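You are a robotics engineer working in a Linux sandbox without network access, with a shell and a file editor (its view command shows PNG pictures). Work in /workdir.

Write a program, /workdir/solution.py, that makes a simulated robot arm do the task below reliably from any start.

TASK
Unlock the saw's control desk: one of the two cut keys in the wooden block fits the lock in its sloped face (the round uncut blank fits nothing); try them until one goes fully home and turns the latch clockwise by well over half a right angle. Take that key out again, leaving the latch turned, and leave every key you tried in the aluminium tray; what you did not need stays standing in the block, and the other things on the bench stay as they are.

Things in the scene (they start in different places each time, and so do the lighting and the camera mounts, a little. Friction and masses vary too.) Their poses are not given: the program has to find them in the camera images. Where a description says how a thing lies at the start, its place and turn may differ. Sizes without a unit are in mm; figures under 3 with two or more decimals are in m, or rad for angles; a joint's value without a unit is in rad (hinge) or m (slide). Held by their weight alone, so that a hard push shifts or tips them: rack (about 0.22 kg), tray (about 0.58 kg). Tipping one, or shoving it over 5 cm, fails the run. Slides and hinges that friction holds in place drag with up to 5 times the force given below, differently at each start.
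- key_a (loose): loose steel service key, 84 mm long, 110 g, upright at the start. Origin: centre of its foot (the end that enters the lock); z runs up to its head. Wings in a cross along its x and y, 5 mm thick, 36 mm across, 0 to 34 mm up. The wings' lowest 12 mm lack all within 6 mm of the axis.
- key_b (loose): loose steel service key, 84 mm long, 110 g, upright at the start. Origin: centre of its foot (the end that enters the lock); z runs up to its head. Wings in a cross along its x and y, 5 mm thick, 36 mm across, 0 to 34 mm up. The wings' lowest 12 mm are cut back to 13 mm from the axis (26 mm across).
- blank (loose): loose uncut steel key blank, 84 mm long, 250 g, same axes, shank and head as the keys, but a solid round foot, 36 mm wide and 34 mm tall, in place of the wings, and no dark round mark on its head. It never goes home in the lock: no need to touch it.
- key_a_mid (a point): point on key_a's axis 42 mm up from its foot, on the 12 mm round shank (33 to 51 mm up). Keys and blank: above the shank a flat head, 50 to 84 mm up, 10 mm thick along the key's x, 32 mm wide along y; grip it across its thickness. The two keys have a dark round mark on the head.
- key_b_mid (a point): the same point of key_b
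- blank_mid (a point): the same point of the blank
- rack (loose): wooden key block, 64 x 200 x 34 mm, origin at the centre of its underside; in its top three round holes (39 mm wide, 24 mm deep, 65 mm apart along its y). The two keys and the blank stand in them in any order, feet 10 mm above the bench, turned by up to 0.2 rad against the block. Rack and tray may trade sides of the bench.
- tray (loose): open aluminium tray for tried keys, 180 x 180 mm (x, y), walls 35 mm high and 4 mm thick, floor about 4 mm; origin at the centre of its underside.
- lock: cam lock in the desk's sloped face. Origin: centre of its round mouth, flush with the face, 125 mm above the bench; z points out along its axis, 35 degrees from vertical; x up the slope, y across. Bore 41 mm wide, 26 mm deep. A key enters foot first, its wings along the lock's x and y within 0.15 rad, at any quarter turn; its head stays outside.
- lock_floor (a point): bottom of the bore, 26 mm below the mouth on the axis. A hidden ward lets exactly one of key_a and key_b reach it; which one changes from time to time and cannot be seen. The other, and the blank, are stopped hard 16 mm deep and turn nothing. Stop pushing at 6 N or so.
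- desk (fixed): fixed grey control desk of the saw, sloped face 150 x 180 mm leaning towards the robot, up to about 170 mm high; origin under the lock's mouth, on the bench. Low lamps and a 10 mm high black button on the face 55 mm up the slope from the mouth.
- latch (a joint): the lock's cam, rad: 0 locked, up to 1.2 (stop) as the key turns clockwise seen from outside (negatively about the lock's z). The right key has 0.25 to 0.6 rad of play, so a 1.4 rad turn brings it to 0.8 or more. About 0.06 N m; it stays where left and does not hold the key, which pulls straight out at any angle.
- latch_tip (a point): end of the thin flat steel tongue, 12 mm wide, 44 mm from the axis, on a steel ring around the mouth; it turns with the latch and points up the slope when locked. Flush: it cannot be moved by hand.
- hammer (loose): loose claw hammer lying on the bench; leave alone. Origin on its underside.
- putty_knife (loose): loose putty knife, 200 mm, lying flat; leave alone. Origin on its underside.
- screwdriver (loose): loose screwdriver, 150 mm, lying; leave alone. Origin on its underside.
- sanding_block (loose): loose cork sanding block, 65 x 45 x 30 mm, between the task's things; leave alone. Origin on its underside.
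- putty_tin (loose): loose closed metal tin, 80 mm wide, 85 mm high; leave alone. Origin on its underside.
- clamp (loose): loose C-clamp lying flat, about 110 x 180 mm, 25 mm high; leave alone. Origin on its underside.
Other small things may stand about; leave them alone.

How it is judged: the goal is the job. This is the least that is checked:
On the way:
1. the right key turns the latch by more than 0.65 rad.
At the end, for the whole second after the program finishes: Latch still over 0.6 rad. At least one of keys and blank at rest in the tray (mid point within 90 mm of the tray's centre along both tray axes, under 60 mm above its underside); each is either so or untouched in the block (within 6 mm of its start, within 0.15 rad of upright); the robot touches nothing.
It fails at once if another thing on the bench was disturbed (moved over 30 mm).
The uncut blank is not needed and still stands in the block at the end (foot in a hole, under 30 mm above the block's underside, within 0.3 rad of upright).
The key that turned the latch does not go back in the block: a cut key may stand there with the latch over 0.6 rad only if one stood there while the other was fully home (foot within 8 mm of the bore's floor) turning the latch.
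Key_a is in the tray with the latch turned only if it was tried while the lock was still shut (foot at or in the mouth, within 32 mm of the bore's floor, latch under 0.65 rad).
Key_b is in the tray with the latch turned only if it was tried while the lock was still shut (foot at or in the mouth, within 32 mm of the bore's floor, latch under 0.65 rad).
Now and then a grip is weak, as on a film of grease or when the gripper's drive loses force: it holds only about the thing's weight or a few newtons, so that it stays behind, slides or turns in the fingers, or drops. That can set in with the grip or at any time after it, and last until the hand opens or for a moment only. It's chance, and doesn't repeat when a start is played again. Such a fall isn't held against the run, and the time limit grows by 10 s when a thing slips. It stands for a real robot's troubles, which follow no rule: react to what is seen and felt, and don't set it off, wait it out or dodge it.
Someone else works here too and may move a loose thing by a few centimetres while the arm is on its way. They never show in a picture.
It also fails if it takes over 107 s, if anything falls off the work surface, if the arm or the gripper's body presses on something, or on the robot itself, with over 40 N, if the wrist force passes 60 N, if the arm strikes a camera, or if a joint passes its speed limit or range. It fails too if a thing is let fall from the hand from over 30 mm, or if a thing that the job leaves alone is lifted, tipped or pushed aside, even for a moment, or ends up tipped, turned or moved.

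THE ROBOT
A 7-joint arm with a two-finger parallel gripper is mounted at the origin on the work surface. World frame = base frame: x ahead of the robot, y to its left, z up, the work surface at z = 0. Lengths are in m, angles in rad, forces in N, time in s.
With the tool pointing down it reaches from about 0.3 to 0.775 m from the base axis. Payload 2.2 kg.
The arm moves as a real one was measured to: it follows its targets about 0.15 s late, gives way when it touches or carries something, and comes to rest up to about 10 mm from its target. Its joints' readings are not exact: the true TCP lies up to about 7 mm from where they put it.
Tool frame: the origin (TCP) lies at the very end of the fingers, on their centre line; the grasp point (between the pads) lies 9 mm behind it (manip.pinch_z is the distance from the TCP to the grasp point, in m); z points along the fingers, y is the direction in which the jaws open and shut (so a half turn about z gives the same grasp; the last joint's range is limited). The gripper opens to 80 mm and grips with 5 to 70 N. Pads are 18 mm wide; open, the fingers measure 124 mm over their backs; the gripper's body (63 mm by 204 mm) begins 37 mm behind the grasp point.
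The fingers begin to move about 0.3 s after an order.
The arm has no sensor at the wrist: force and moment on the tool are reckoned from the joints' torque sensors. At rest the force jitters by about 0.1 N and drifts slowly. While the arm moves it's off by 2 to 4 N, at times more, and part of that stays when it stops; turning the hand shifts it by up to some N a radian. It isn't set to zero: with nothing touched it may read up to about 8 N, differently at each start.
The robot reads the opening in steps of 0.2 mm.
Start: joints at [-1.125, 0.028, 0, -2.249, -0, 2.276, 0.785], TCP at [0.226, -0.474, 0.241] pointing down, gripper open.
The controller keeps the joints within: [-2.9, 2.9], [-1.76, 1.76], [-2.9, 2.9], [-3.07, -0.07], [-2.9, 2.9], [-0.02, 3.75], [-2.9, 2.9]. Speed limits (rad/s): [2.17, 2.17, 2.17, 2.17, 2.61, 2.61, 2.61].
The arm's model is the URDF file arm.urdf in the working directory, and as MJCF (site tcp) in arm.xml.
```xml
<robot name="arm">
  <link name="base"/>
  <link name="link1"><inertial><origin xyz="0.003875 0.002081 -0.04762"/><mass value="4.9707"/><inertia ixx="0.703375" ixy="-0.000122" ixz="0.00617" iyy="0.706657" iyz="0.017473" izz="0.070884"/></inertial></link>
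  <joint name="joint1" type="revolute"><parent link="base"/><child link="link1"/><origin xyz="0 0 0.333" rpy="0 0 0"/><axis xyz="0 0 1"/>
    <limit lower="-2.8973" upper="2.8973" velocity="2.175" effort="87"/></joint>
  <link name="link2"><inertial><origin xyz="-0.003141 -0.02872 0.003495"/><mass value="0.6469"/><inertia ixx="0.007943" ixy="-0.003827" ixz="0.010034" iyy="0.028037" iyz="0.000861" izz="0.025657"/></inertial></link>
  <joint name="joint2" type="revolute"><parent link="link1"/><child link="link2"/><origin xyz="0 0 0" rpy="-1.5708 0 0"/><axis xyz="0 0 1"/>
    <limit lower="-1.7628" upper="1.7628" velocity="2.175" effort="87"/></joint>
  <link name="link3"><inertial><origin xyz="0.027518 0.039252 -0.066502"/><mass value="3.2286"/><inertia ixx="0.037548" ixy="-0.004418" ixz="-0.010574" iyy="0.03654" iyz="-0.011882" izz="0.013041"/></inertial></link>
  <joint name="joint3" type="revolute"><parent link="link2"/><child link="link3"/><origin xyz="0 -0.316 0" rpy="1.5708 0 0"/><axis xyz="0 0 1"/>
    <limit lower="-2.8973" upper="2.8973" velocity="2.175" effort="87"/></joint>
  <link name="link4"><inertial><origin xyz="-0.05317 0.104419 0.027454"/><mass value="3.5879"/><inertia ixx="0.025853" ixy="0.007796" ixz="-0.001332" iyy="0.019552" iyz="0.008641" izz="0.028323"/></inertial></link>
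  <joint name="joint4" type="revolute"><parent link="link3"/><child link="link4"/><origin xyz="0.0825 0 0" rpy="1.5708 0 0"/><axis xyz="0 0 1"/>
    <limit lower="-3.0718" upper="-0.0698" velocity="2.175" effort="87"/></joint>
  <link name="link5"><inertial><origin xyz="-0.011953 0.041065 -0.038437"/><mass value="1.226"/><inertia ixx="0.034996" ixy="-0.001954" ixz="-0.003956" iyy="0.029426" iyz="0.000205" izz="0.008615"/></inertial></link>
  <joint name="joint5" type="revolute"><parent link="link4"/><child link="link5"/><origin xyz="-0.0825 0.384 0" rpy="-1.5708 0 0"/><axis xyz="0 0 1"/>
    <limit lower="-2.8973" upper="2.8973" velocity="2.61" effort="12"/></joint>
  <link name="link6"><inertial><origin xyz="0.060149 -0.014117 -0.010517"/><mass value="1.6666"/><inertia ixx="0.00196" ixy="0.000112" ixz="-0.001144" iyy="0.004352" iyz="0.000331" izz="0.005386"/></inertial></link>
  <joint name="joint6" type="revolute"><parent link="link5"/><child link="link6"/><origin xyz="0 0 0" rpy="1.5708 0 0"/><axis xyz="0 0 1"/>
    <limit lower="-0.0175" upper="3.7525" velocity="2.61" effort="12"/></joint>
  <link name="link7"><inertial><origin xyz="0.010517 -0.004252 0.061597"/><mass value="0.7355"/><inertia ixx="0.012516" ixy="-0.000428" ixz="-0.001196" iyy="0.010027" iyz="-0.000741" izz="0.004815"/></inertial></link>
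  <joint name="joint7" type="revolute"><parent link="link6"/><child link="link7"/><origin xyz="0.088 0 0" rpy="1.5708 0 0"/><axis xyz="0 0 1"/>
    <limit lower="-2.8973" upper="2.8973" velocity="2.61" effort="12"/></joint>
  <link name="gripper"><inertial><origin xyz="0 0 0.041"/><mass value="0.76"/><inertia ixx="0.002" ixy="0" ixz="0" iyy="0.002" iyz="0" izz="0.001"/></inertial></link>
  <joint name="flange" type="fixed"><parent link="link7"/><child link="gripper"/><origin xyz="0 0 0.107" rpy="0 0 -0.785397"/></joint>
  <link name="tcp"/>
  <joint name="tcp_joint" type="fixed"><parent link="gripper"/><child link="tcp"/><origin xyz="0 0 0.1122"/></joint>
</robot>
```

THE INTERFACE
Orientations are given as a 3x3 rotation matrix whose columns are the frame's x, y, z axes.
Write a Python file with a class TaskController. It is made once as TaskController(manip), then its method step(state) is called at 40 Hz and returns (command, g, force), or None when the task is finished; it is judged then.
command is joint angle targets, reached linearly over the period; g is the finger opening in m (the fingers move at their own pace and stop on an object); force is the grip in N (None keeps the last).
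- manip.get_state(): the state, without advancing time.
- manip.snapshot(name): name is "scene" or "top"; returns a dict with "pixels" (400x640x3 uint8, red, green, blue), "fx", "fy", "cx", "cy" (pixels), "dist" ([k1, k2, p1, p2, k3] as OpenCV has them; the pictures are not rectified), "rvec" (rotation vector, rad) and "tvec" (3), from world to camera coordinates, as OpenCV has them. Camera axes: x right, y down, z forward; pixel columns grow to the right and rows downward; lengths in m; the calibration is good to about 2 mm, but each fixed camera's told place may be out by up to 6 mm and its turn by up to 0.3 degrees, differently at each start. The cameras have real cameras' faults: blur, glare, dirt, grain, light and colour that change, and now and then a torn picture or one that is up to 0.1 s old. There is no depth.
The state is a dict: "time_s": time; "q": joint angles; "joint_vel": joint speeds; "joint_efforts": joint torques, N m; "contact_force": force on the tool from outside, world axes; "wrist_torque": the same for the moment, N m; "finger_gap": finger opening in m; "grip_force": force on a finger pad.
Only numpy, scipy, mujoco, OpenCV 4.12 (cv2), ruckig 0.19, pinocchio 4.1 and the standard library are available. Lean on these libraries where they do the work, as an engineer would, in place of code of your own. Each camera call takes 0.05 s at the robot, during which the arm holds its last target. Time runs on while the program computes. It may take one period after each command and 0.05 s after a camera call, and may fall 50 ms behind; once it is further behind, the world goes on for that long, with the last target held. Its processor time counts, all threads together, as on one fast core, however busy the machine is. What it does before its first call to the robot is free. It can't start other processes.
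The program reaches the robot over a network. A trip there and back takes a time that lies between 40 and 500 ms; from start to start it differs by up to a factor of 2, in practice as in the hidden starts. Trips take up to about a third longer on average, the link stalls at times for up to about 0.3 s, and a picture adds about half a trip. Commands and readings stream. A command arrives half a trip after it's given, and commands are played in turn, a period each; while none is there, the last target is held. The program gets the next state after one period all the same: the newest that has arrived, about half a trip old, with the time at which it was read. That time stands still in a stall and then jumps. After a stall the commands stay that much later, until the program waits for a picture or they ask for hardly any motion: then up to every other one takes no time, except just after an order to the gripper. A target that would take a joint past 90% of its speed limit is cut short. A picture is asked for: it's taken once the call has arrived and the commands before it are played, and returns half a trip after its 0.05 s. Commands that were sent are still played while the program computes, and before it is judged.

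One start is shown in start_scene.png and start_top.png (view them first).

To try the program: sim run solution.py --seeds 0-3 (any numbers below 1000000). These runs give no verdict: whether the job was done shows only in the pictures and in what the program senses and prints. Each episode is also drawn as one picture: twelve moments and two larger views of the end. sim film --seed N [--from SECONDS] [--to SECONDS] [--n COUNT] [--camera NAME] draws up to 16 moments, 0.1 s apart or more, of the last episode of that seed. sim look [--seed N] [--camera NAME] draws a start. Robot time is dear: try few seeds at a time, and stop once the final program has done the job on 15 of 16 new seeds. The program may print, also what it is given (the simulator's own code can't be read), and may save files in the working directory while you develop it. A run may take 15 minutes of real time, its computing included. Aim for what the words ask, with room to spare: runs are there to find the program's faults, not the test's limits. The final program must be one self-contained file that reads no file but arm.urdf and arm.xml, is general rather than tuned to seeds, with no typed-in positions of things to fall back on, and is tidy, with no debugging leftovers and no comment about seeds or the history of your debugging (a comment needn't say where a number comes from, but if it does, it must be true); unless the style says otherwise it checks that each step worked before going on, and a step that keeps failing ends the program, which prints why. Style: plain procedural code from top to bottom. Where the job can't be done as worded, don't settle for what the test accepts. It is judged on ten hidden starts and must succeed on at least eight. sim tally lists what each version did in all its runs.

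View /workdir/start_scene.png

View /workdir/start_top.png

```bash
cd /workdir; ls -la; cat arm.xml; sim --help; sim run --help; sim look --help; sim film --help; nproc; python -V
```

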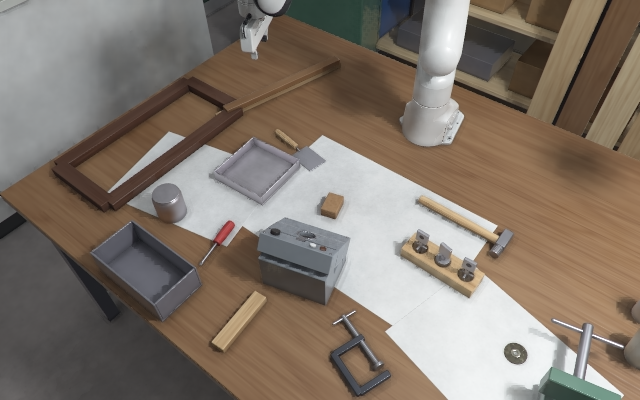

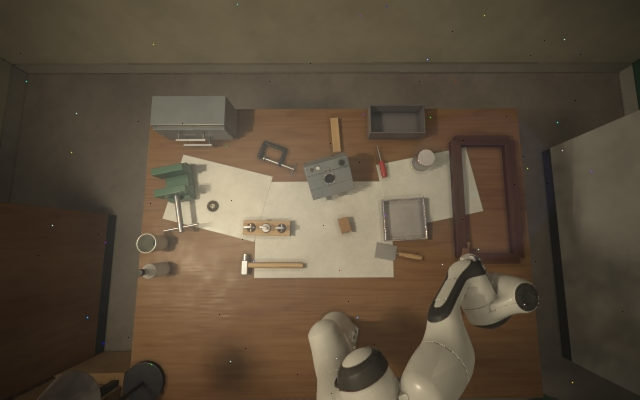

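```text
total 548
drwxr-xr-x  3 agent agent   4096 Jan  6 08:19 .
drwxr-xr-x 23 root  root    4096 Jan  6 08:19 ..
-rw-r--r--  1 agent agent   3571 Jan  1  1970 arm.urdf
-rw-r--r--  1 agent agent   2542 Jan  1  1970 arm.xml
drwxr-xr-x  2 agent agent   4096 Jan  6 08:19 pics
-rw-r--r--  1 agent agent 301421 Jan  1  1970 start_scene.png
-rw-r--r--  1 agent agent 234281 Jan  1  1970 start_top.png
<mujoco model="arm">
  <compiler angle="radian" eulerseq="XYZ"/>
  <worldbody>
    <body name="link1" pos="0 0 0.333" euler="0 0 0">
      <joint name="joint1" axis="0 0 1" range="-2.8973 2.8973" armature="0.178"/>
      <inertial pos="0.003875 0.002081 -0.04762" mass="4.9707" fullinertia="0.703375 0.706657 0.070884 -0.000122 0.00617 0.017473"/>
      <body name="link2" pos="0 0 0" euler="-1.5708 0 0">
        <joint name="joint2" axis="0 0 1" range="-1.7628 1.7628" armature="0.224"/>
        <inertial pos="-0.003141 -0.02872 0.003495" mass="0.6469" fullinertia="0.007943 0.028037 0.025657 -0.003827 0.010034 0.000861"/>
        <body name="link3" pos="0 -0.316 0" euler="1.5708 0 0">
          <joint name="joint3" axis="0 0 1" range="-2.8973 2.8973" armature="0.163"/>
          <inertial pos="0.027518 0.039252 -0.066502" mass="3.2286" fullinertia="0.037548 0.03654 0.013041 -0.004418 -0.010574 -0.011882"/>
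          <body name="link4" pos="0.0825 0 0" euler="1.5708 0 0">
            <joint name="joint4" axis="0 0 1" range="-3.0718 -0.0698" armature="0.0147"/>
            <inertial pos="-0.05317 0.104419 0.027454" mass="3.5879" fullinertia="0.025853 0.019552 0.028323 0.007796 -0.001332 0.008641"/>
            <body name="link5" pos="-0.0825 0.384 0" euler="-1.5708 0 0">
              <joint name="joint5" axis="0 0 1" range="-2.8973 2.8973" armature="0.0793"/>
              <inertial pos="-0.011953 0.041065 -0.038437" mass="1.226" fullinertia="0.034996 0.029426 0.008615 -0.001954 -0.003956 0.000205"/>
              <body name="link6" pos="0 0 0" euler="1.5708 0 0">
                <joint name="joint6" axis="0 0 1" range="-0.0175 3.7525" armature="0.0414"/>
                <inertial pos="0.060149 -0.014117 -0.010517" mass="1.6666" fullinertia="0.00196 0.004352 0.005386 0.000112 -0.001144 0.000331"/>
                <body name="link7" pos="0.088 0 0" euler="1.5708 0 0">
                  <joint name="joint7" axis="0 0 1" range="-2.8973 2.8973" armature="0.0268"/>
                  <inertial pos="0.010517 -0.004252 0.061597" mass="0.7355" fullinertia="0.012516 0.010027 0.004815 -0.000428 -0.001196 -0.000741"/>
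                  <body name="gripper" pos="0 0 0.107" euler="0 0 -0.785397">
                    <inertial pos="0 0 0.041" mass="0.76" diaginertia="0.002 0.002 0.001"/>
                    <site name="tcp" pos="0 0 0.1122"/>
                  </body>
                </body>
              </body>
            </body>
          </body>
        </body>
      </body>
    </body>
  </worldbody>
</mujoco>usage: sim [-h] {run,look,film,tally} ...

positional arguments:
  {run,look,film,tally}

options:
  -h, --help            show this help message and exit
usage: sim run [-h] [--seeds SEEDS] [--film] program

positional arguments:
  program

options:
  -h, --help     show this help message and exit
  --seeds SEEDS
  --film
usage: sim look [-h] [--seed SEED] [--camera CAMERA]

options:
  -h, --help       show this help message and exit
  --seed SEED
  --camera CAMERA
usage: sim film [-h] [--seed SEED] [--from START] [--to STOP] [--n N]
                [--camera CAMERA]

options:
  -h, --help       show this help message and exit
  --seed SEED
  --from START
  --to STOP
  --n N
  --camera CAMERA
4
Python 3.13.15
```

```bash
cd /workdir; mkdir -p data; cat > grab.py <<'E'
import numpy as np, pickle, time, os
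class TaskController:
    def __init__(s, manip):
        s.m=manip
        out={'scene':[], 'top':[]}
        t0=manip.get_state()['time_s']
        for i in range(3):
            for n in out: 
                out[n].append(manip.snapshot(n)); print(n, manip.get_state()['time_s'])
        out['state']=manip.get_state()
        k=len([f for f in os.listdir('/workdir/data') if f.startswith('g')])
        print(k, out['state'], {n:{a:b for a,b in out[n][0].items() if a!='pixels'} for n in ('scene','top')}, dir(manip), manip.pinch_z)
        pickle.dump(out,open('/workdir/data/g%d_%d.pkl'%(k,os.getpid()),'wb'))
    def step(s,state): return None
E
time sim run grab.py --seeds 0-1; ls data pics
```

```text
seed 0: ran (2.78 s)
  peaks (forces smoothed over 0.04 s; joint_speed as a share of its limit): {'wrist_N': 0.08, 'joint_speed': 0.0}
  printed:
    scene 0.175
    top 0.425
    scene 0.6917
    top 0.9417
    scene 1.175
    top 1.425
    1 {'time_s': 1.425, 'q': array([-1.12509504e+00,  2.65602145e-02,  9.78014043e-05, -2.25073733e+00,
            2.06383065e-06,  2.27603526e+00,  7.85402172e-01]), 'joint_vel': array([ 4.24342098e-05, -4.91693197e-04,  5.66013098e-04, -1.61085017e-03,
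            5.64812947e-04,  3.78689374e-04,  8.07430042e-05]), 'joint_efforts': array([ -0.94715939, -30.04261899,  -0.9135251 ,  21.89074482,
             0.28431395,   2.54394914,   0.04375721]), 'contact_force': array([ 1.58517232,  0.93697344, -1.58202323]), 'wrist_torque': array([ 0.1201676 , -0.18767181,  0.02301377]), 'grip_force': 0.0, 'finger_gap': 0.080432} {'scene': {'fx': 513.8888888888889, 'fy': 513.8888888888889, 'cx': 319.5, 'cy': 199.5, 'dist': array([0., 0., 0., 0., 0.]), 'rvec': array([ 1.13023318,  2.4761461 , -0.86815322]), 'tvec': array([ 0.33007052, -0.23525888,  1.62378602])}, 'top': {'fx': 289.35, 'fy': 289.35, 'cx': 334.2444444444444, 'cy': 202.59444444444443, 'dist': array([0., 0., 0., 0., 0.]), 'rvec': array([ 2.14567889, -2.16118682,  0.14646124]), 'tvec': array([-0.01094953,  0.53607954,  1.1816051 ])}} ['IKError', '__class__', '__delattr__', '__dict__', '__dir__', '__doc__', '__eq__', '__format__', '__ge__', '__getattribute__', '__getstate__', '__gt__', '__hash__', '__init__', '__init_subclass__', '__le__', '__lt__', '__module__', '__ne__', '__new__', '__reduce__', '__reduce_ex__', '__repr__', '__setattr__', '__sizeof__', '__str__', '__subclasshook__', '__weakref__', 'get_state', 'pinch_z', 'snapshot'] 0.0088
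seed 1: ran (2.98 s)
  peaks (forces smoothed over 0.04 s; joint_speed as a share of its limit): {'wrist_N': 0.08, 'joint_speed': 0.0}
  printed:
    scene 0.2
    top 0.4833
    scene 0.7667
    top 1.0417
    scene 1.325
    top 1.6083
    0 {'time_s': 1.6083, 'q': array([-1.12510020e+00,  2.65514385e-02,  1.00427236e-04, -2.25073212e+00,
            1.94027499e-06,  2.27603065e+00,  7.85400104e-01]), 'joint_vel': array([ 8.70251357e-05, -6.40134173e-04, -3.02561879e-04, -2.24848002e-04,
           -1.32152101e-04,  5.01142778e-04,  2.97106628e-04]), 'joint_efforts': array([  0.74086194, -29.41118333,   0.77157492,  20.7833808 ,
             0.48649353,   2.18790774,  -0.03409559]), 'contact_force': array([-0.41327807, -2.24426502, -0.49689923]), 'wrist_torque': array([-0.03585727,  0.02140033, -0.06202052]), 'grip_force': 0.0, 'finger_gap': 0.080432} {'scene': {'fx': 513.8888888888889, 'fy': 513.8888888888889, 'cx': 319.5, 'cy': 199.5, 'dist': array([0., 0., 0., 0., 0.]), 'rvec': array([ 1.16502829,  2.45100151, -0.86487545]), 'tvec': array([ 0.31440756, -0.2534993 ,  1.59309613])}, 'top': {'fx': 289.35, 'fy': 289.35, 'cx': 334.2444444444444, 'cy': 202.59444444444443, 'dist': array([0., 0., 0., 0., 0.]), 'rvec': array([ 2.12464991, -2.16812598,  0.15081386]), 'tvec': array([0.01093141, 0.53220934, 1.20007606])}} ['IKError', '__class__', '__delattr__', '__dict__', '__dir__', '__doc__', '__eq__', '__format__', '__ge__', '__getattribute__', '__getstate__', '__gt__', '__hash__', '__init__', '__init_subclass__', '__le__', '__lt__', '__module__', '__ne__', '__new__', '__reduce__', '__reduce_ex__', '__repr__', '__setattr__', '__sizeof__', '__str__', '__subclasshook__', '__weakref__', 'get_state', 'pinch_z', 'snapshot'] 0.0088
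2 run
data:
g0_916.pkl
g1_915.pkl

pics:

real	0m4.591s
user	0m0.020s
sys	0m0.004s
```

```bash
cd /workdir; mv data/g1_915.pkl data/s0.pkl; mv data/g0_916.pkl data/s1.pkl; cat > grab.py <<'E'
import numpy as np, pickle, time, os
class TaskController:
    def __init__(s, manip):
        out={'scene':[], 'top':[]}
        for i in range(3):
            for n in out: 
                out[n].append(manip.snapshot(n))
        out['state']=manip.get_state()
        k='g%d'%(abs(out['scene'][0]['tvec'][0])*1e8)
        print('ID',k,out['state']['time_s'])
        pickle.dump(out,open('/workdir/data/%s.pkl'%k,'wb'))
    def step(s,state): return None
E
sim run grab.py --seeds 2-15 > o.txt; awk '/^seed/{s=$2; sub(":","",s)} /ID/{print "mv data/"$2".pkl data/s"s".pkl # "$3}' o.txt | tee /dev/stderr | sh; sim look --seed 0; sim look --seed 0 --camera xx; ls pics
cat > v.py <<'E'
import pickle,cv2,numpy as np
for n in ('scene','top'):
    ims=[pickle.load(open(f'data/s{i}.pkl','rb'))[n][0]['pixels'] for i in range(9)]
    cv2.imwrite(f'm_{n}.png',np.vstack([np.hstack(ims[i*3:i*3+3]) for i in range(3)])[...,::-1])
E
python v.py
```

View /workdir/m_scene.png

View /workdir/m_top.png

```text
picture: /workdir/pics/look_1.png
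look_1.png
refused: cameras: scene, top
.pkl # 1.1583
mv data/g34962585.pkl data/s3.pkl # 1.4667
mv data/g30326248.pkl data/s4.pkl # 1.475
mv data/g36314626.pkl data/s5.pkl # 1.4917
mv data/g32537715.pkl data/s6.pkl # 1.4667
mv data/g34442443.pkl data/s7.pkl # 1.75
mv data/g33402606.pkl data/s8.pkl # 1.3583
mv data/g34235858.pkl data/s9.pkl # 1.375
mv data/g35055257.pkl data/s10.pkl # 1.3083
mv data/g33111261.pkl data/s11.pkl # 1.4167
mv data/g36768415.pkl data/s12.pkl # 1.625
mv data/g31159754.pkl data/s13.pkl # 1.5917
mv data/g34918118.pkl data/s14.pkl # 1.6667
mv data/g33009186.pkl data/s15.pkl # 1.3833
```

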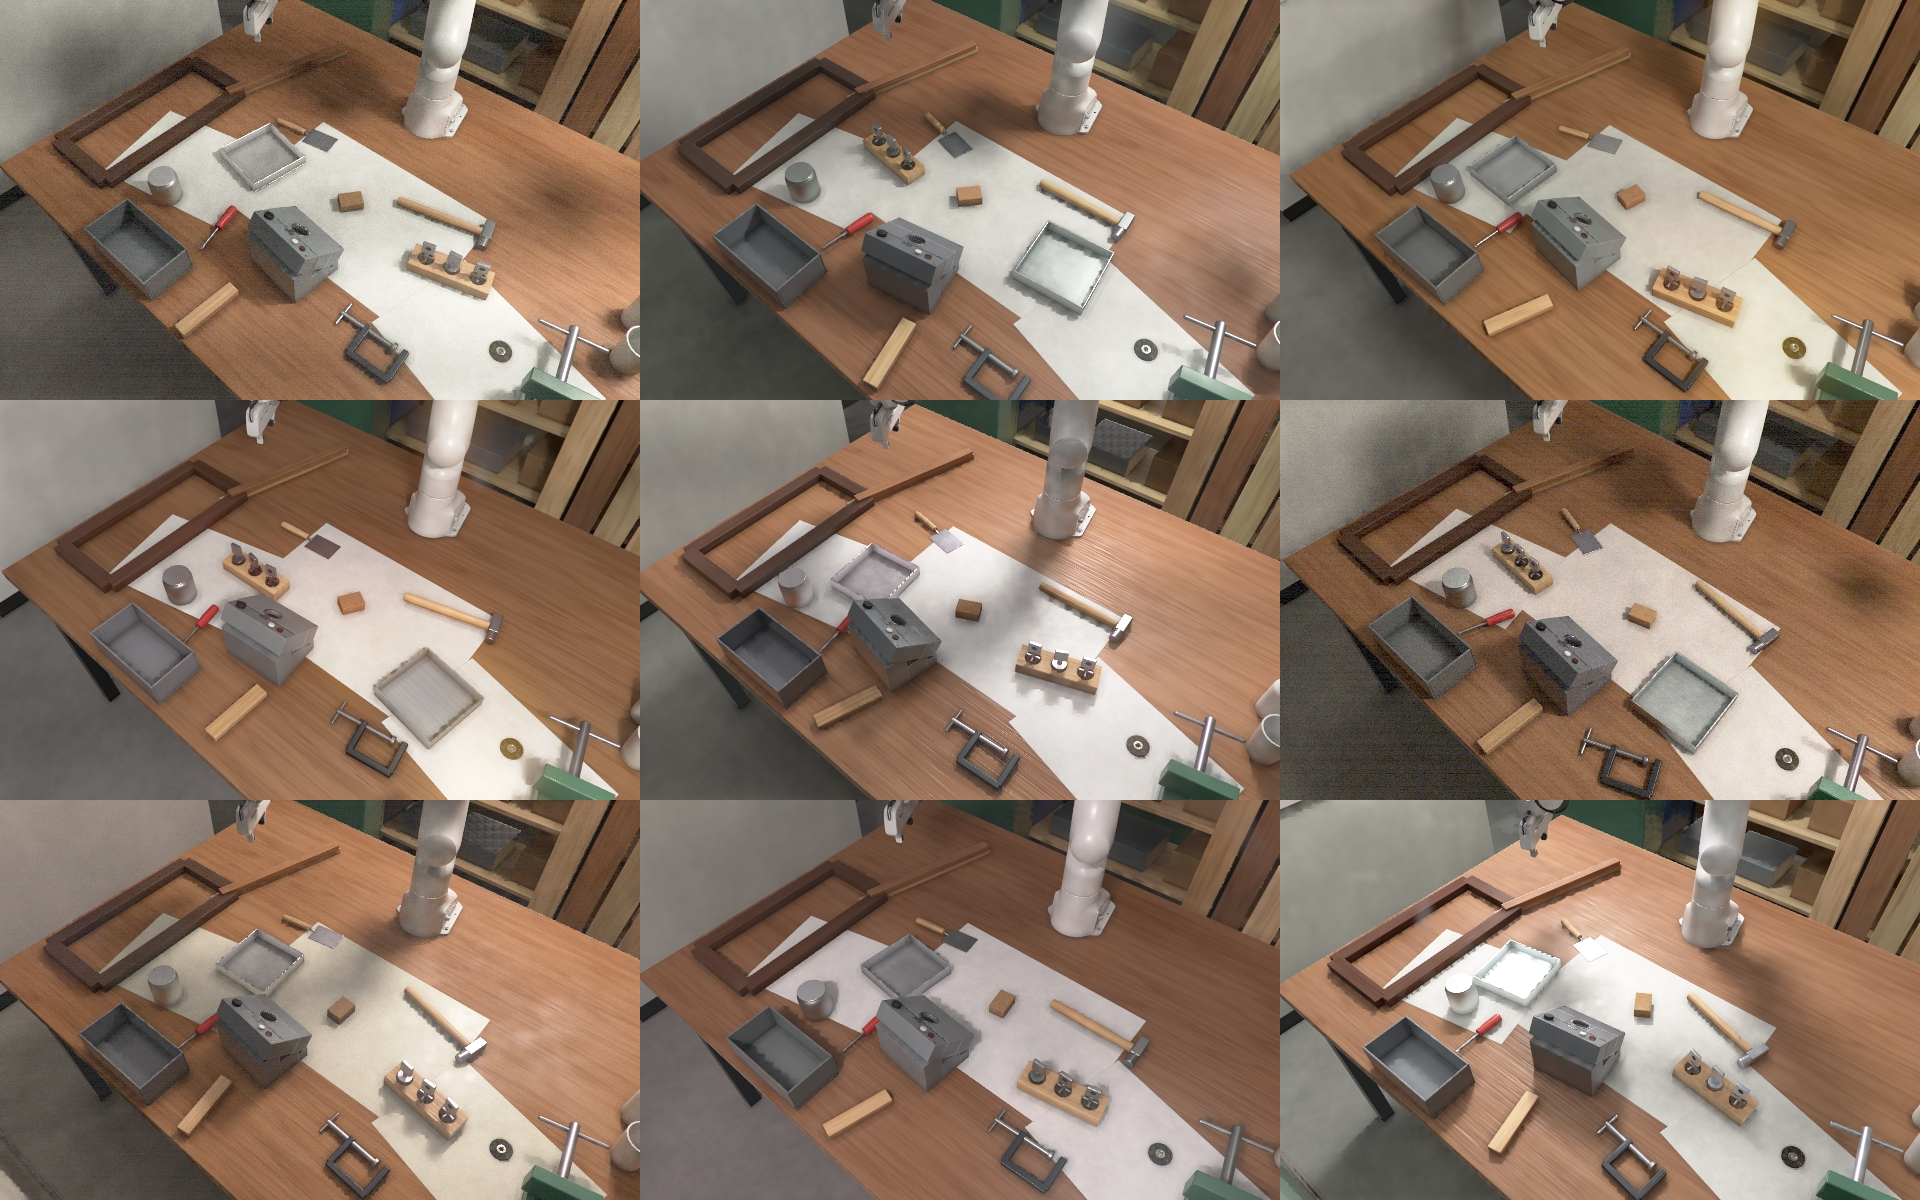

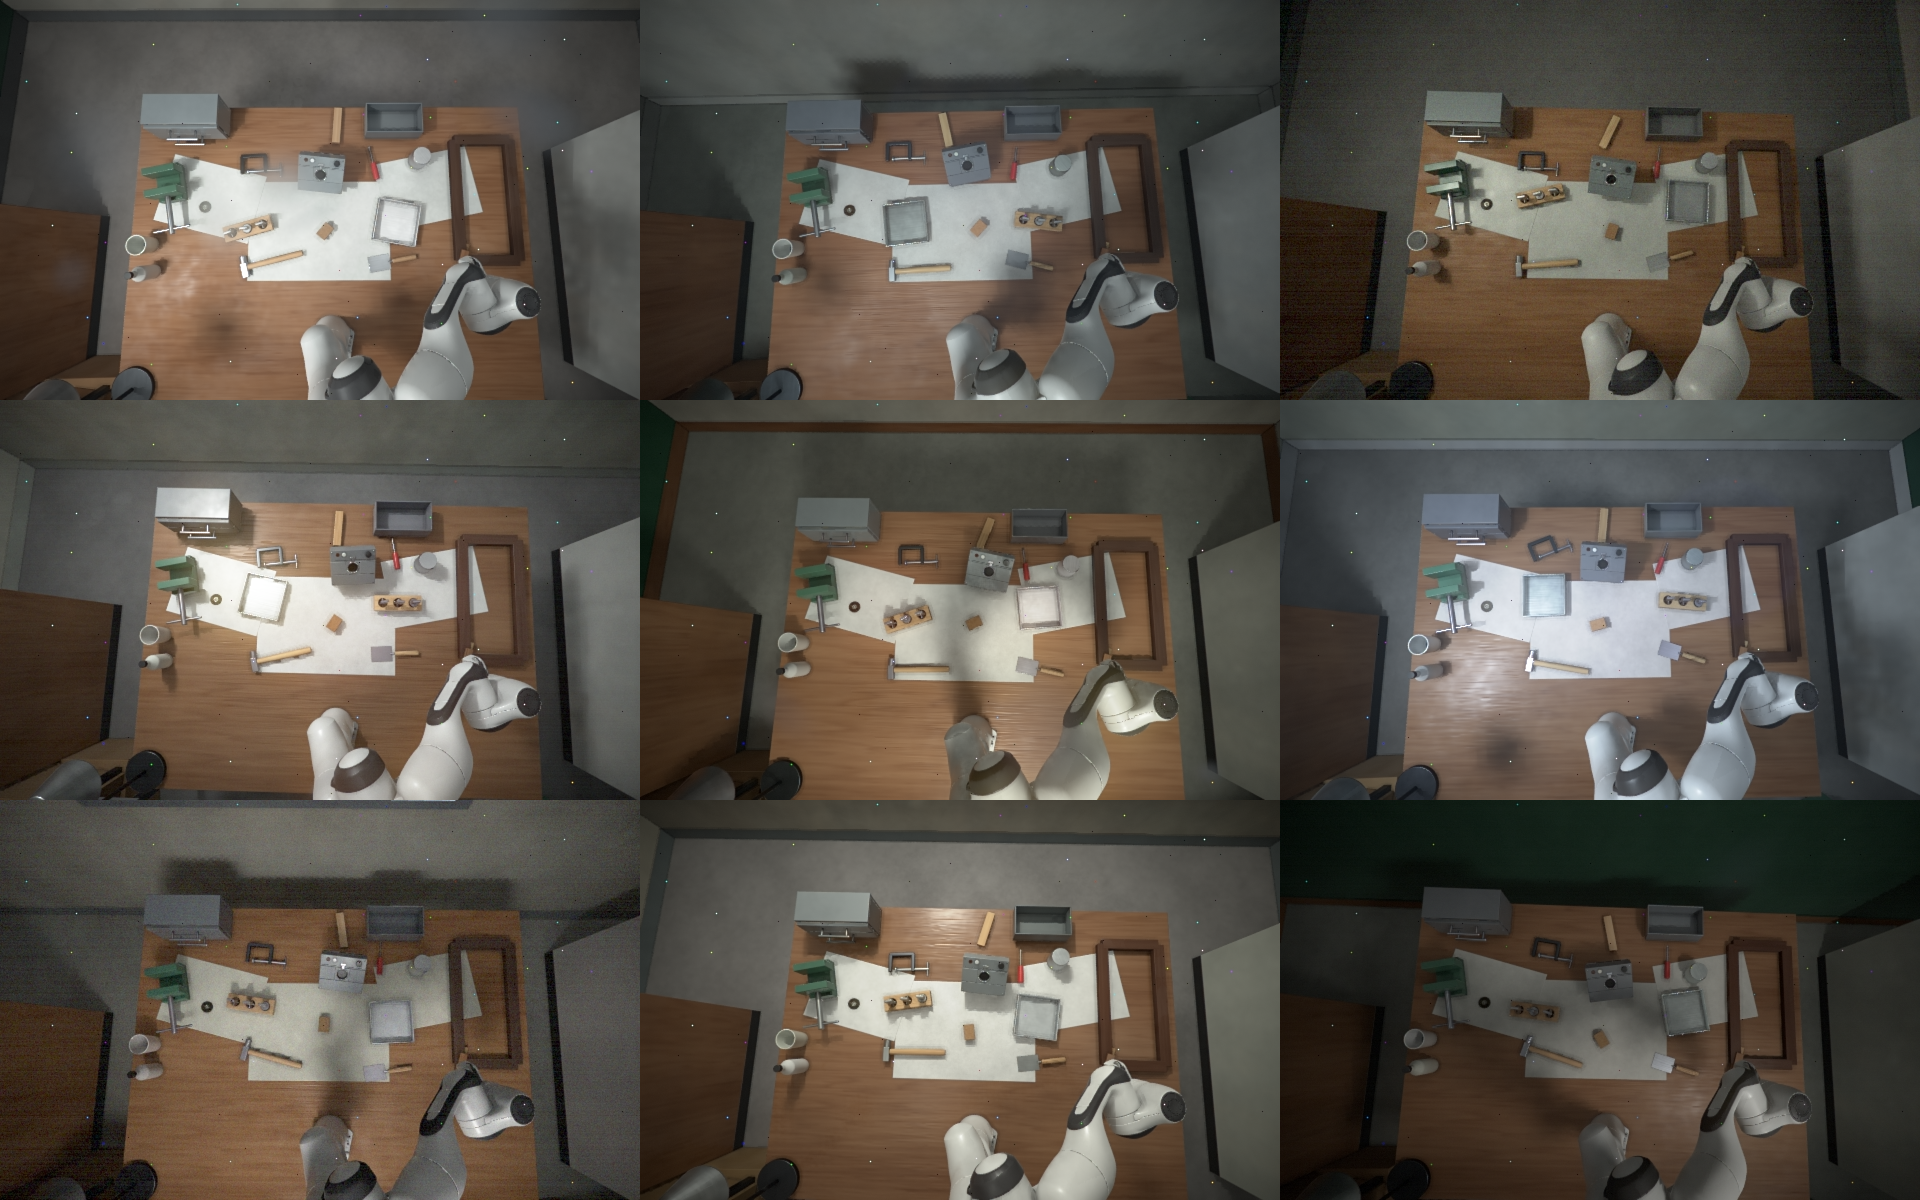

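```bash
cd /workdir; cat > u.py <<'E'
import pickle,cv2,numpy as np
def load(i):
    d=pickle.load(open(f'data/s{i}.pkl','rb')); o={}
    for n in ('scene','top'):
        c=dict(d[n][0]); c['img']=np.median([x['pixels'] for x in d[n]],axis=0).astype(np.float32); c['R']=cv2.Rodrigues(c['rvec'])[0]; o[n]=c
    return o
def proj(c,P):
    p=np.asarray(P)@c['R'].T+c['tvec']
    return np.stack([p[...,0]/p[...,2]*c['fx']+c['cx'],p[...,1]/p[...,2]*c['fy']+c['cy']],-1)
def crop(c,P,r,k):
    u=proj(c,P); M=np.array([[k,0,-(u[0]-r)*k],[0,k,-(u[1]-r)*k]],float)
    im=cv2.warpAffine(c['img'],M,(int(2*r*k),)*2,flags=cv2.INTER_CUBIC)
    return np.clip(im*230/np.percentile(im,97),0,255).astype(np.uint8)
def save(n,ims,w):
    ims=list(ims)
    while len(ims)%w: ims.append(ims[0]*0)
    cv2.imwrite(n,np.vstack([np.hstack(ims[i:i+w]) for i in range(0,len(ims),w)])[...,::-1].astype(np.uint8))
E
python -c "
from u import *
S=[load(i) for i in range(16)]
for s in S[:4]: print([-s[n]['R'].T@s[n]['tvec'] for n in s])
save('a.png',[crop(s['scene'],[.62,0,.1],60,5) for s in S[:6]]+[crop(s['top'],[.62,0,.1],40,7.5) for s in S[:6]],3)
save('b.png',[crop(S[i]['scene'],[.45,y,.04],60,5) for i,y in enumerate([.33,-.3,.33,-.3,.3,-.3])]+[crop(S[i]['top'],[.45,y,.04],40,7.5) for i,y in enumerate([.33,-.3,.33,-.3,.3,-.3])],3)
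"
```

View /workdir/a.png

View /workdir/b.png

View /workdir/pics/look_1.png

```text
[array([1.1312487 , 0.52830802, 1.11451395]), array([ 0.37402207, -0.01133706,  1.24244547])]
[array([1.13404212, 0.50689426, 1.07613938]), array([ 3.56516046e-01, -7.64510575e-04,  1.26350487e+00])]
[array([1.15055702, 0.53446494, 1.10028321]), array([0.36794544, 0.0161908 , 1.26881427])]
[array([1.14978085, 0.51902421, 1.1015581 ]), array([ 3.80975160e-01, -6.07455986e-04,  1.26972460e+00])]
```

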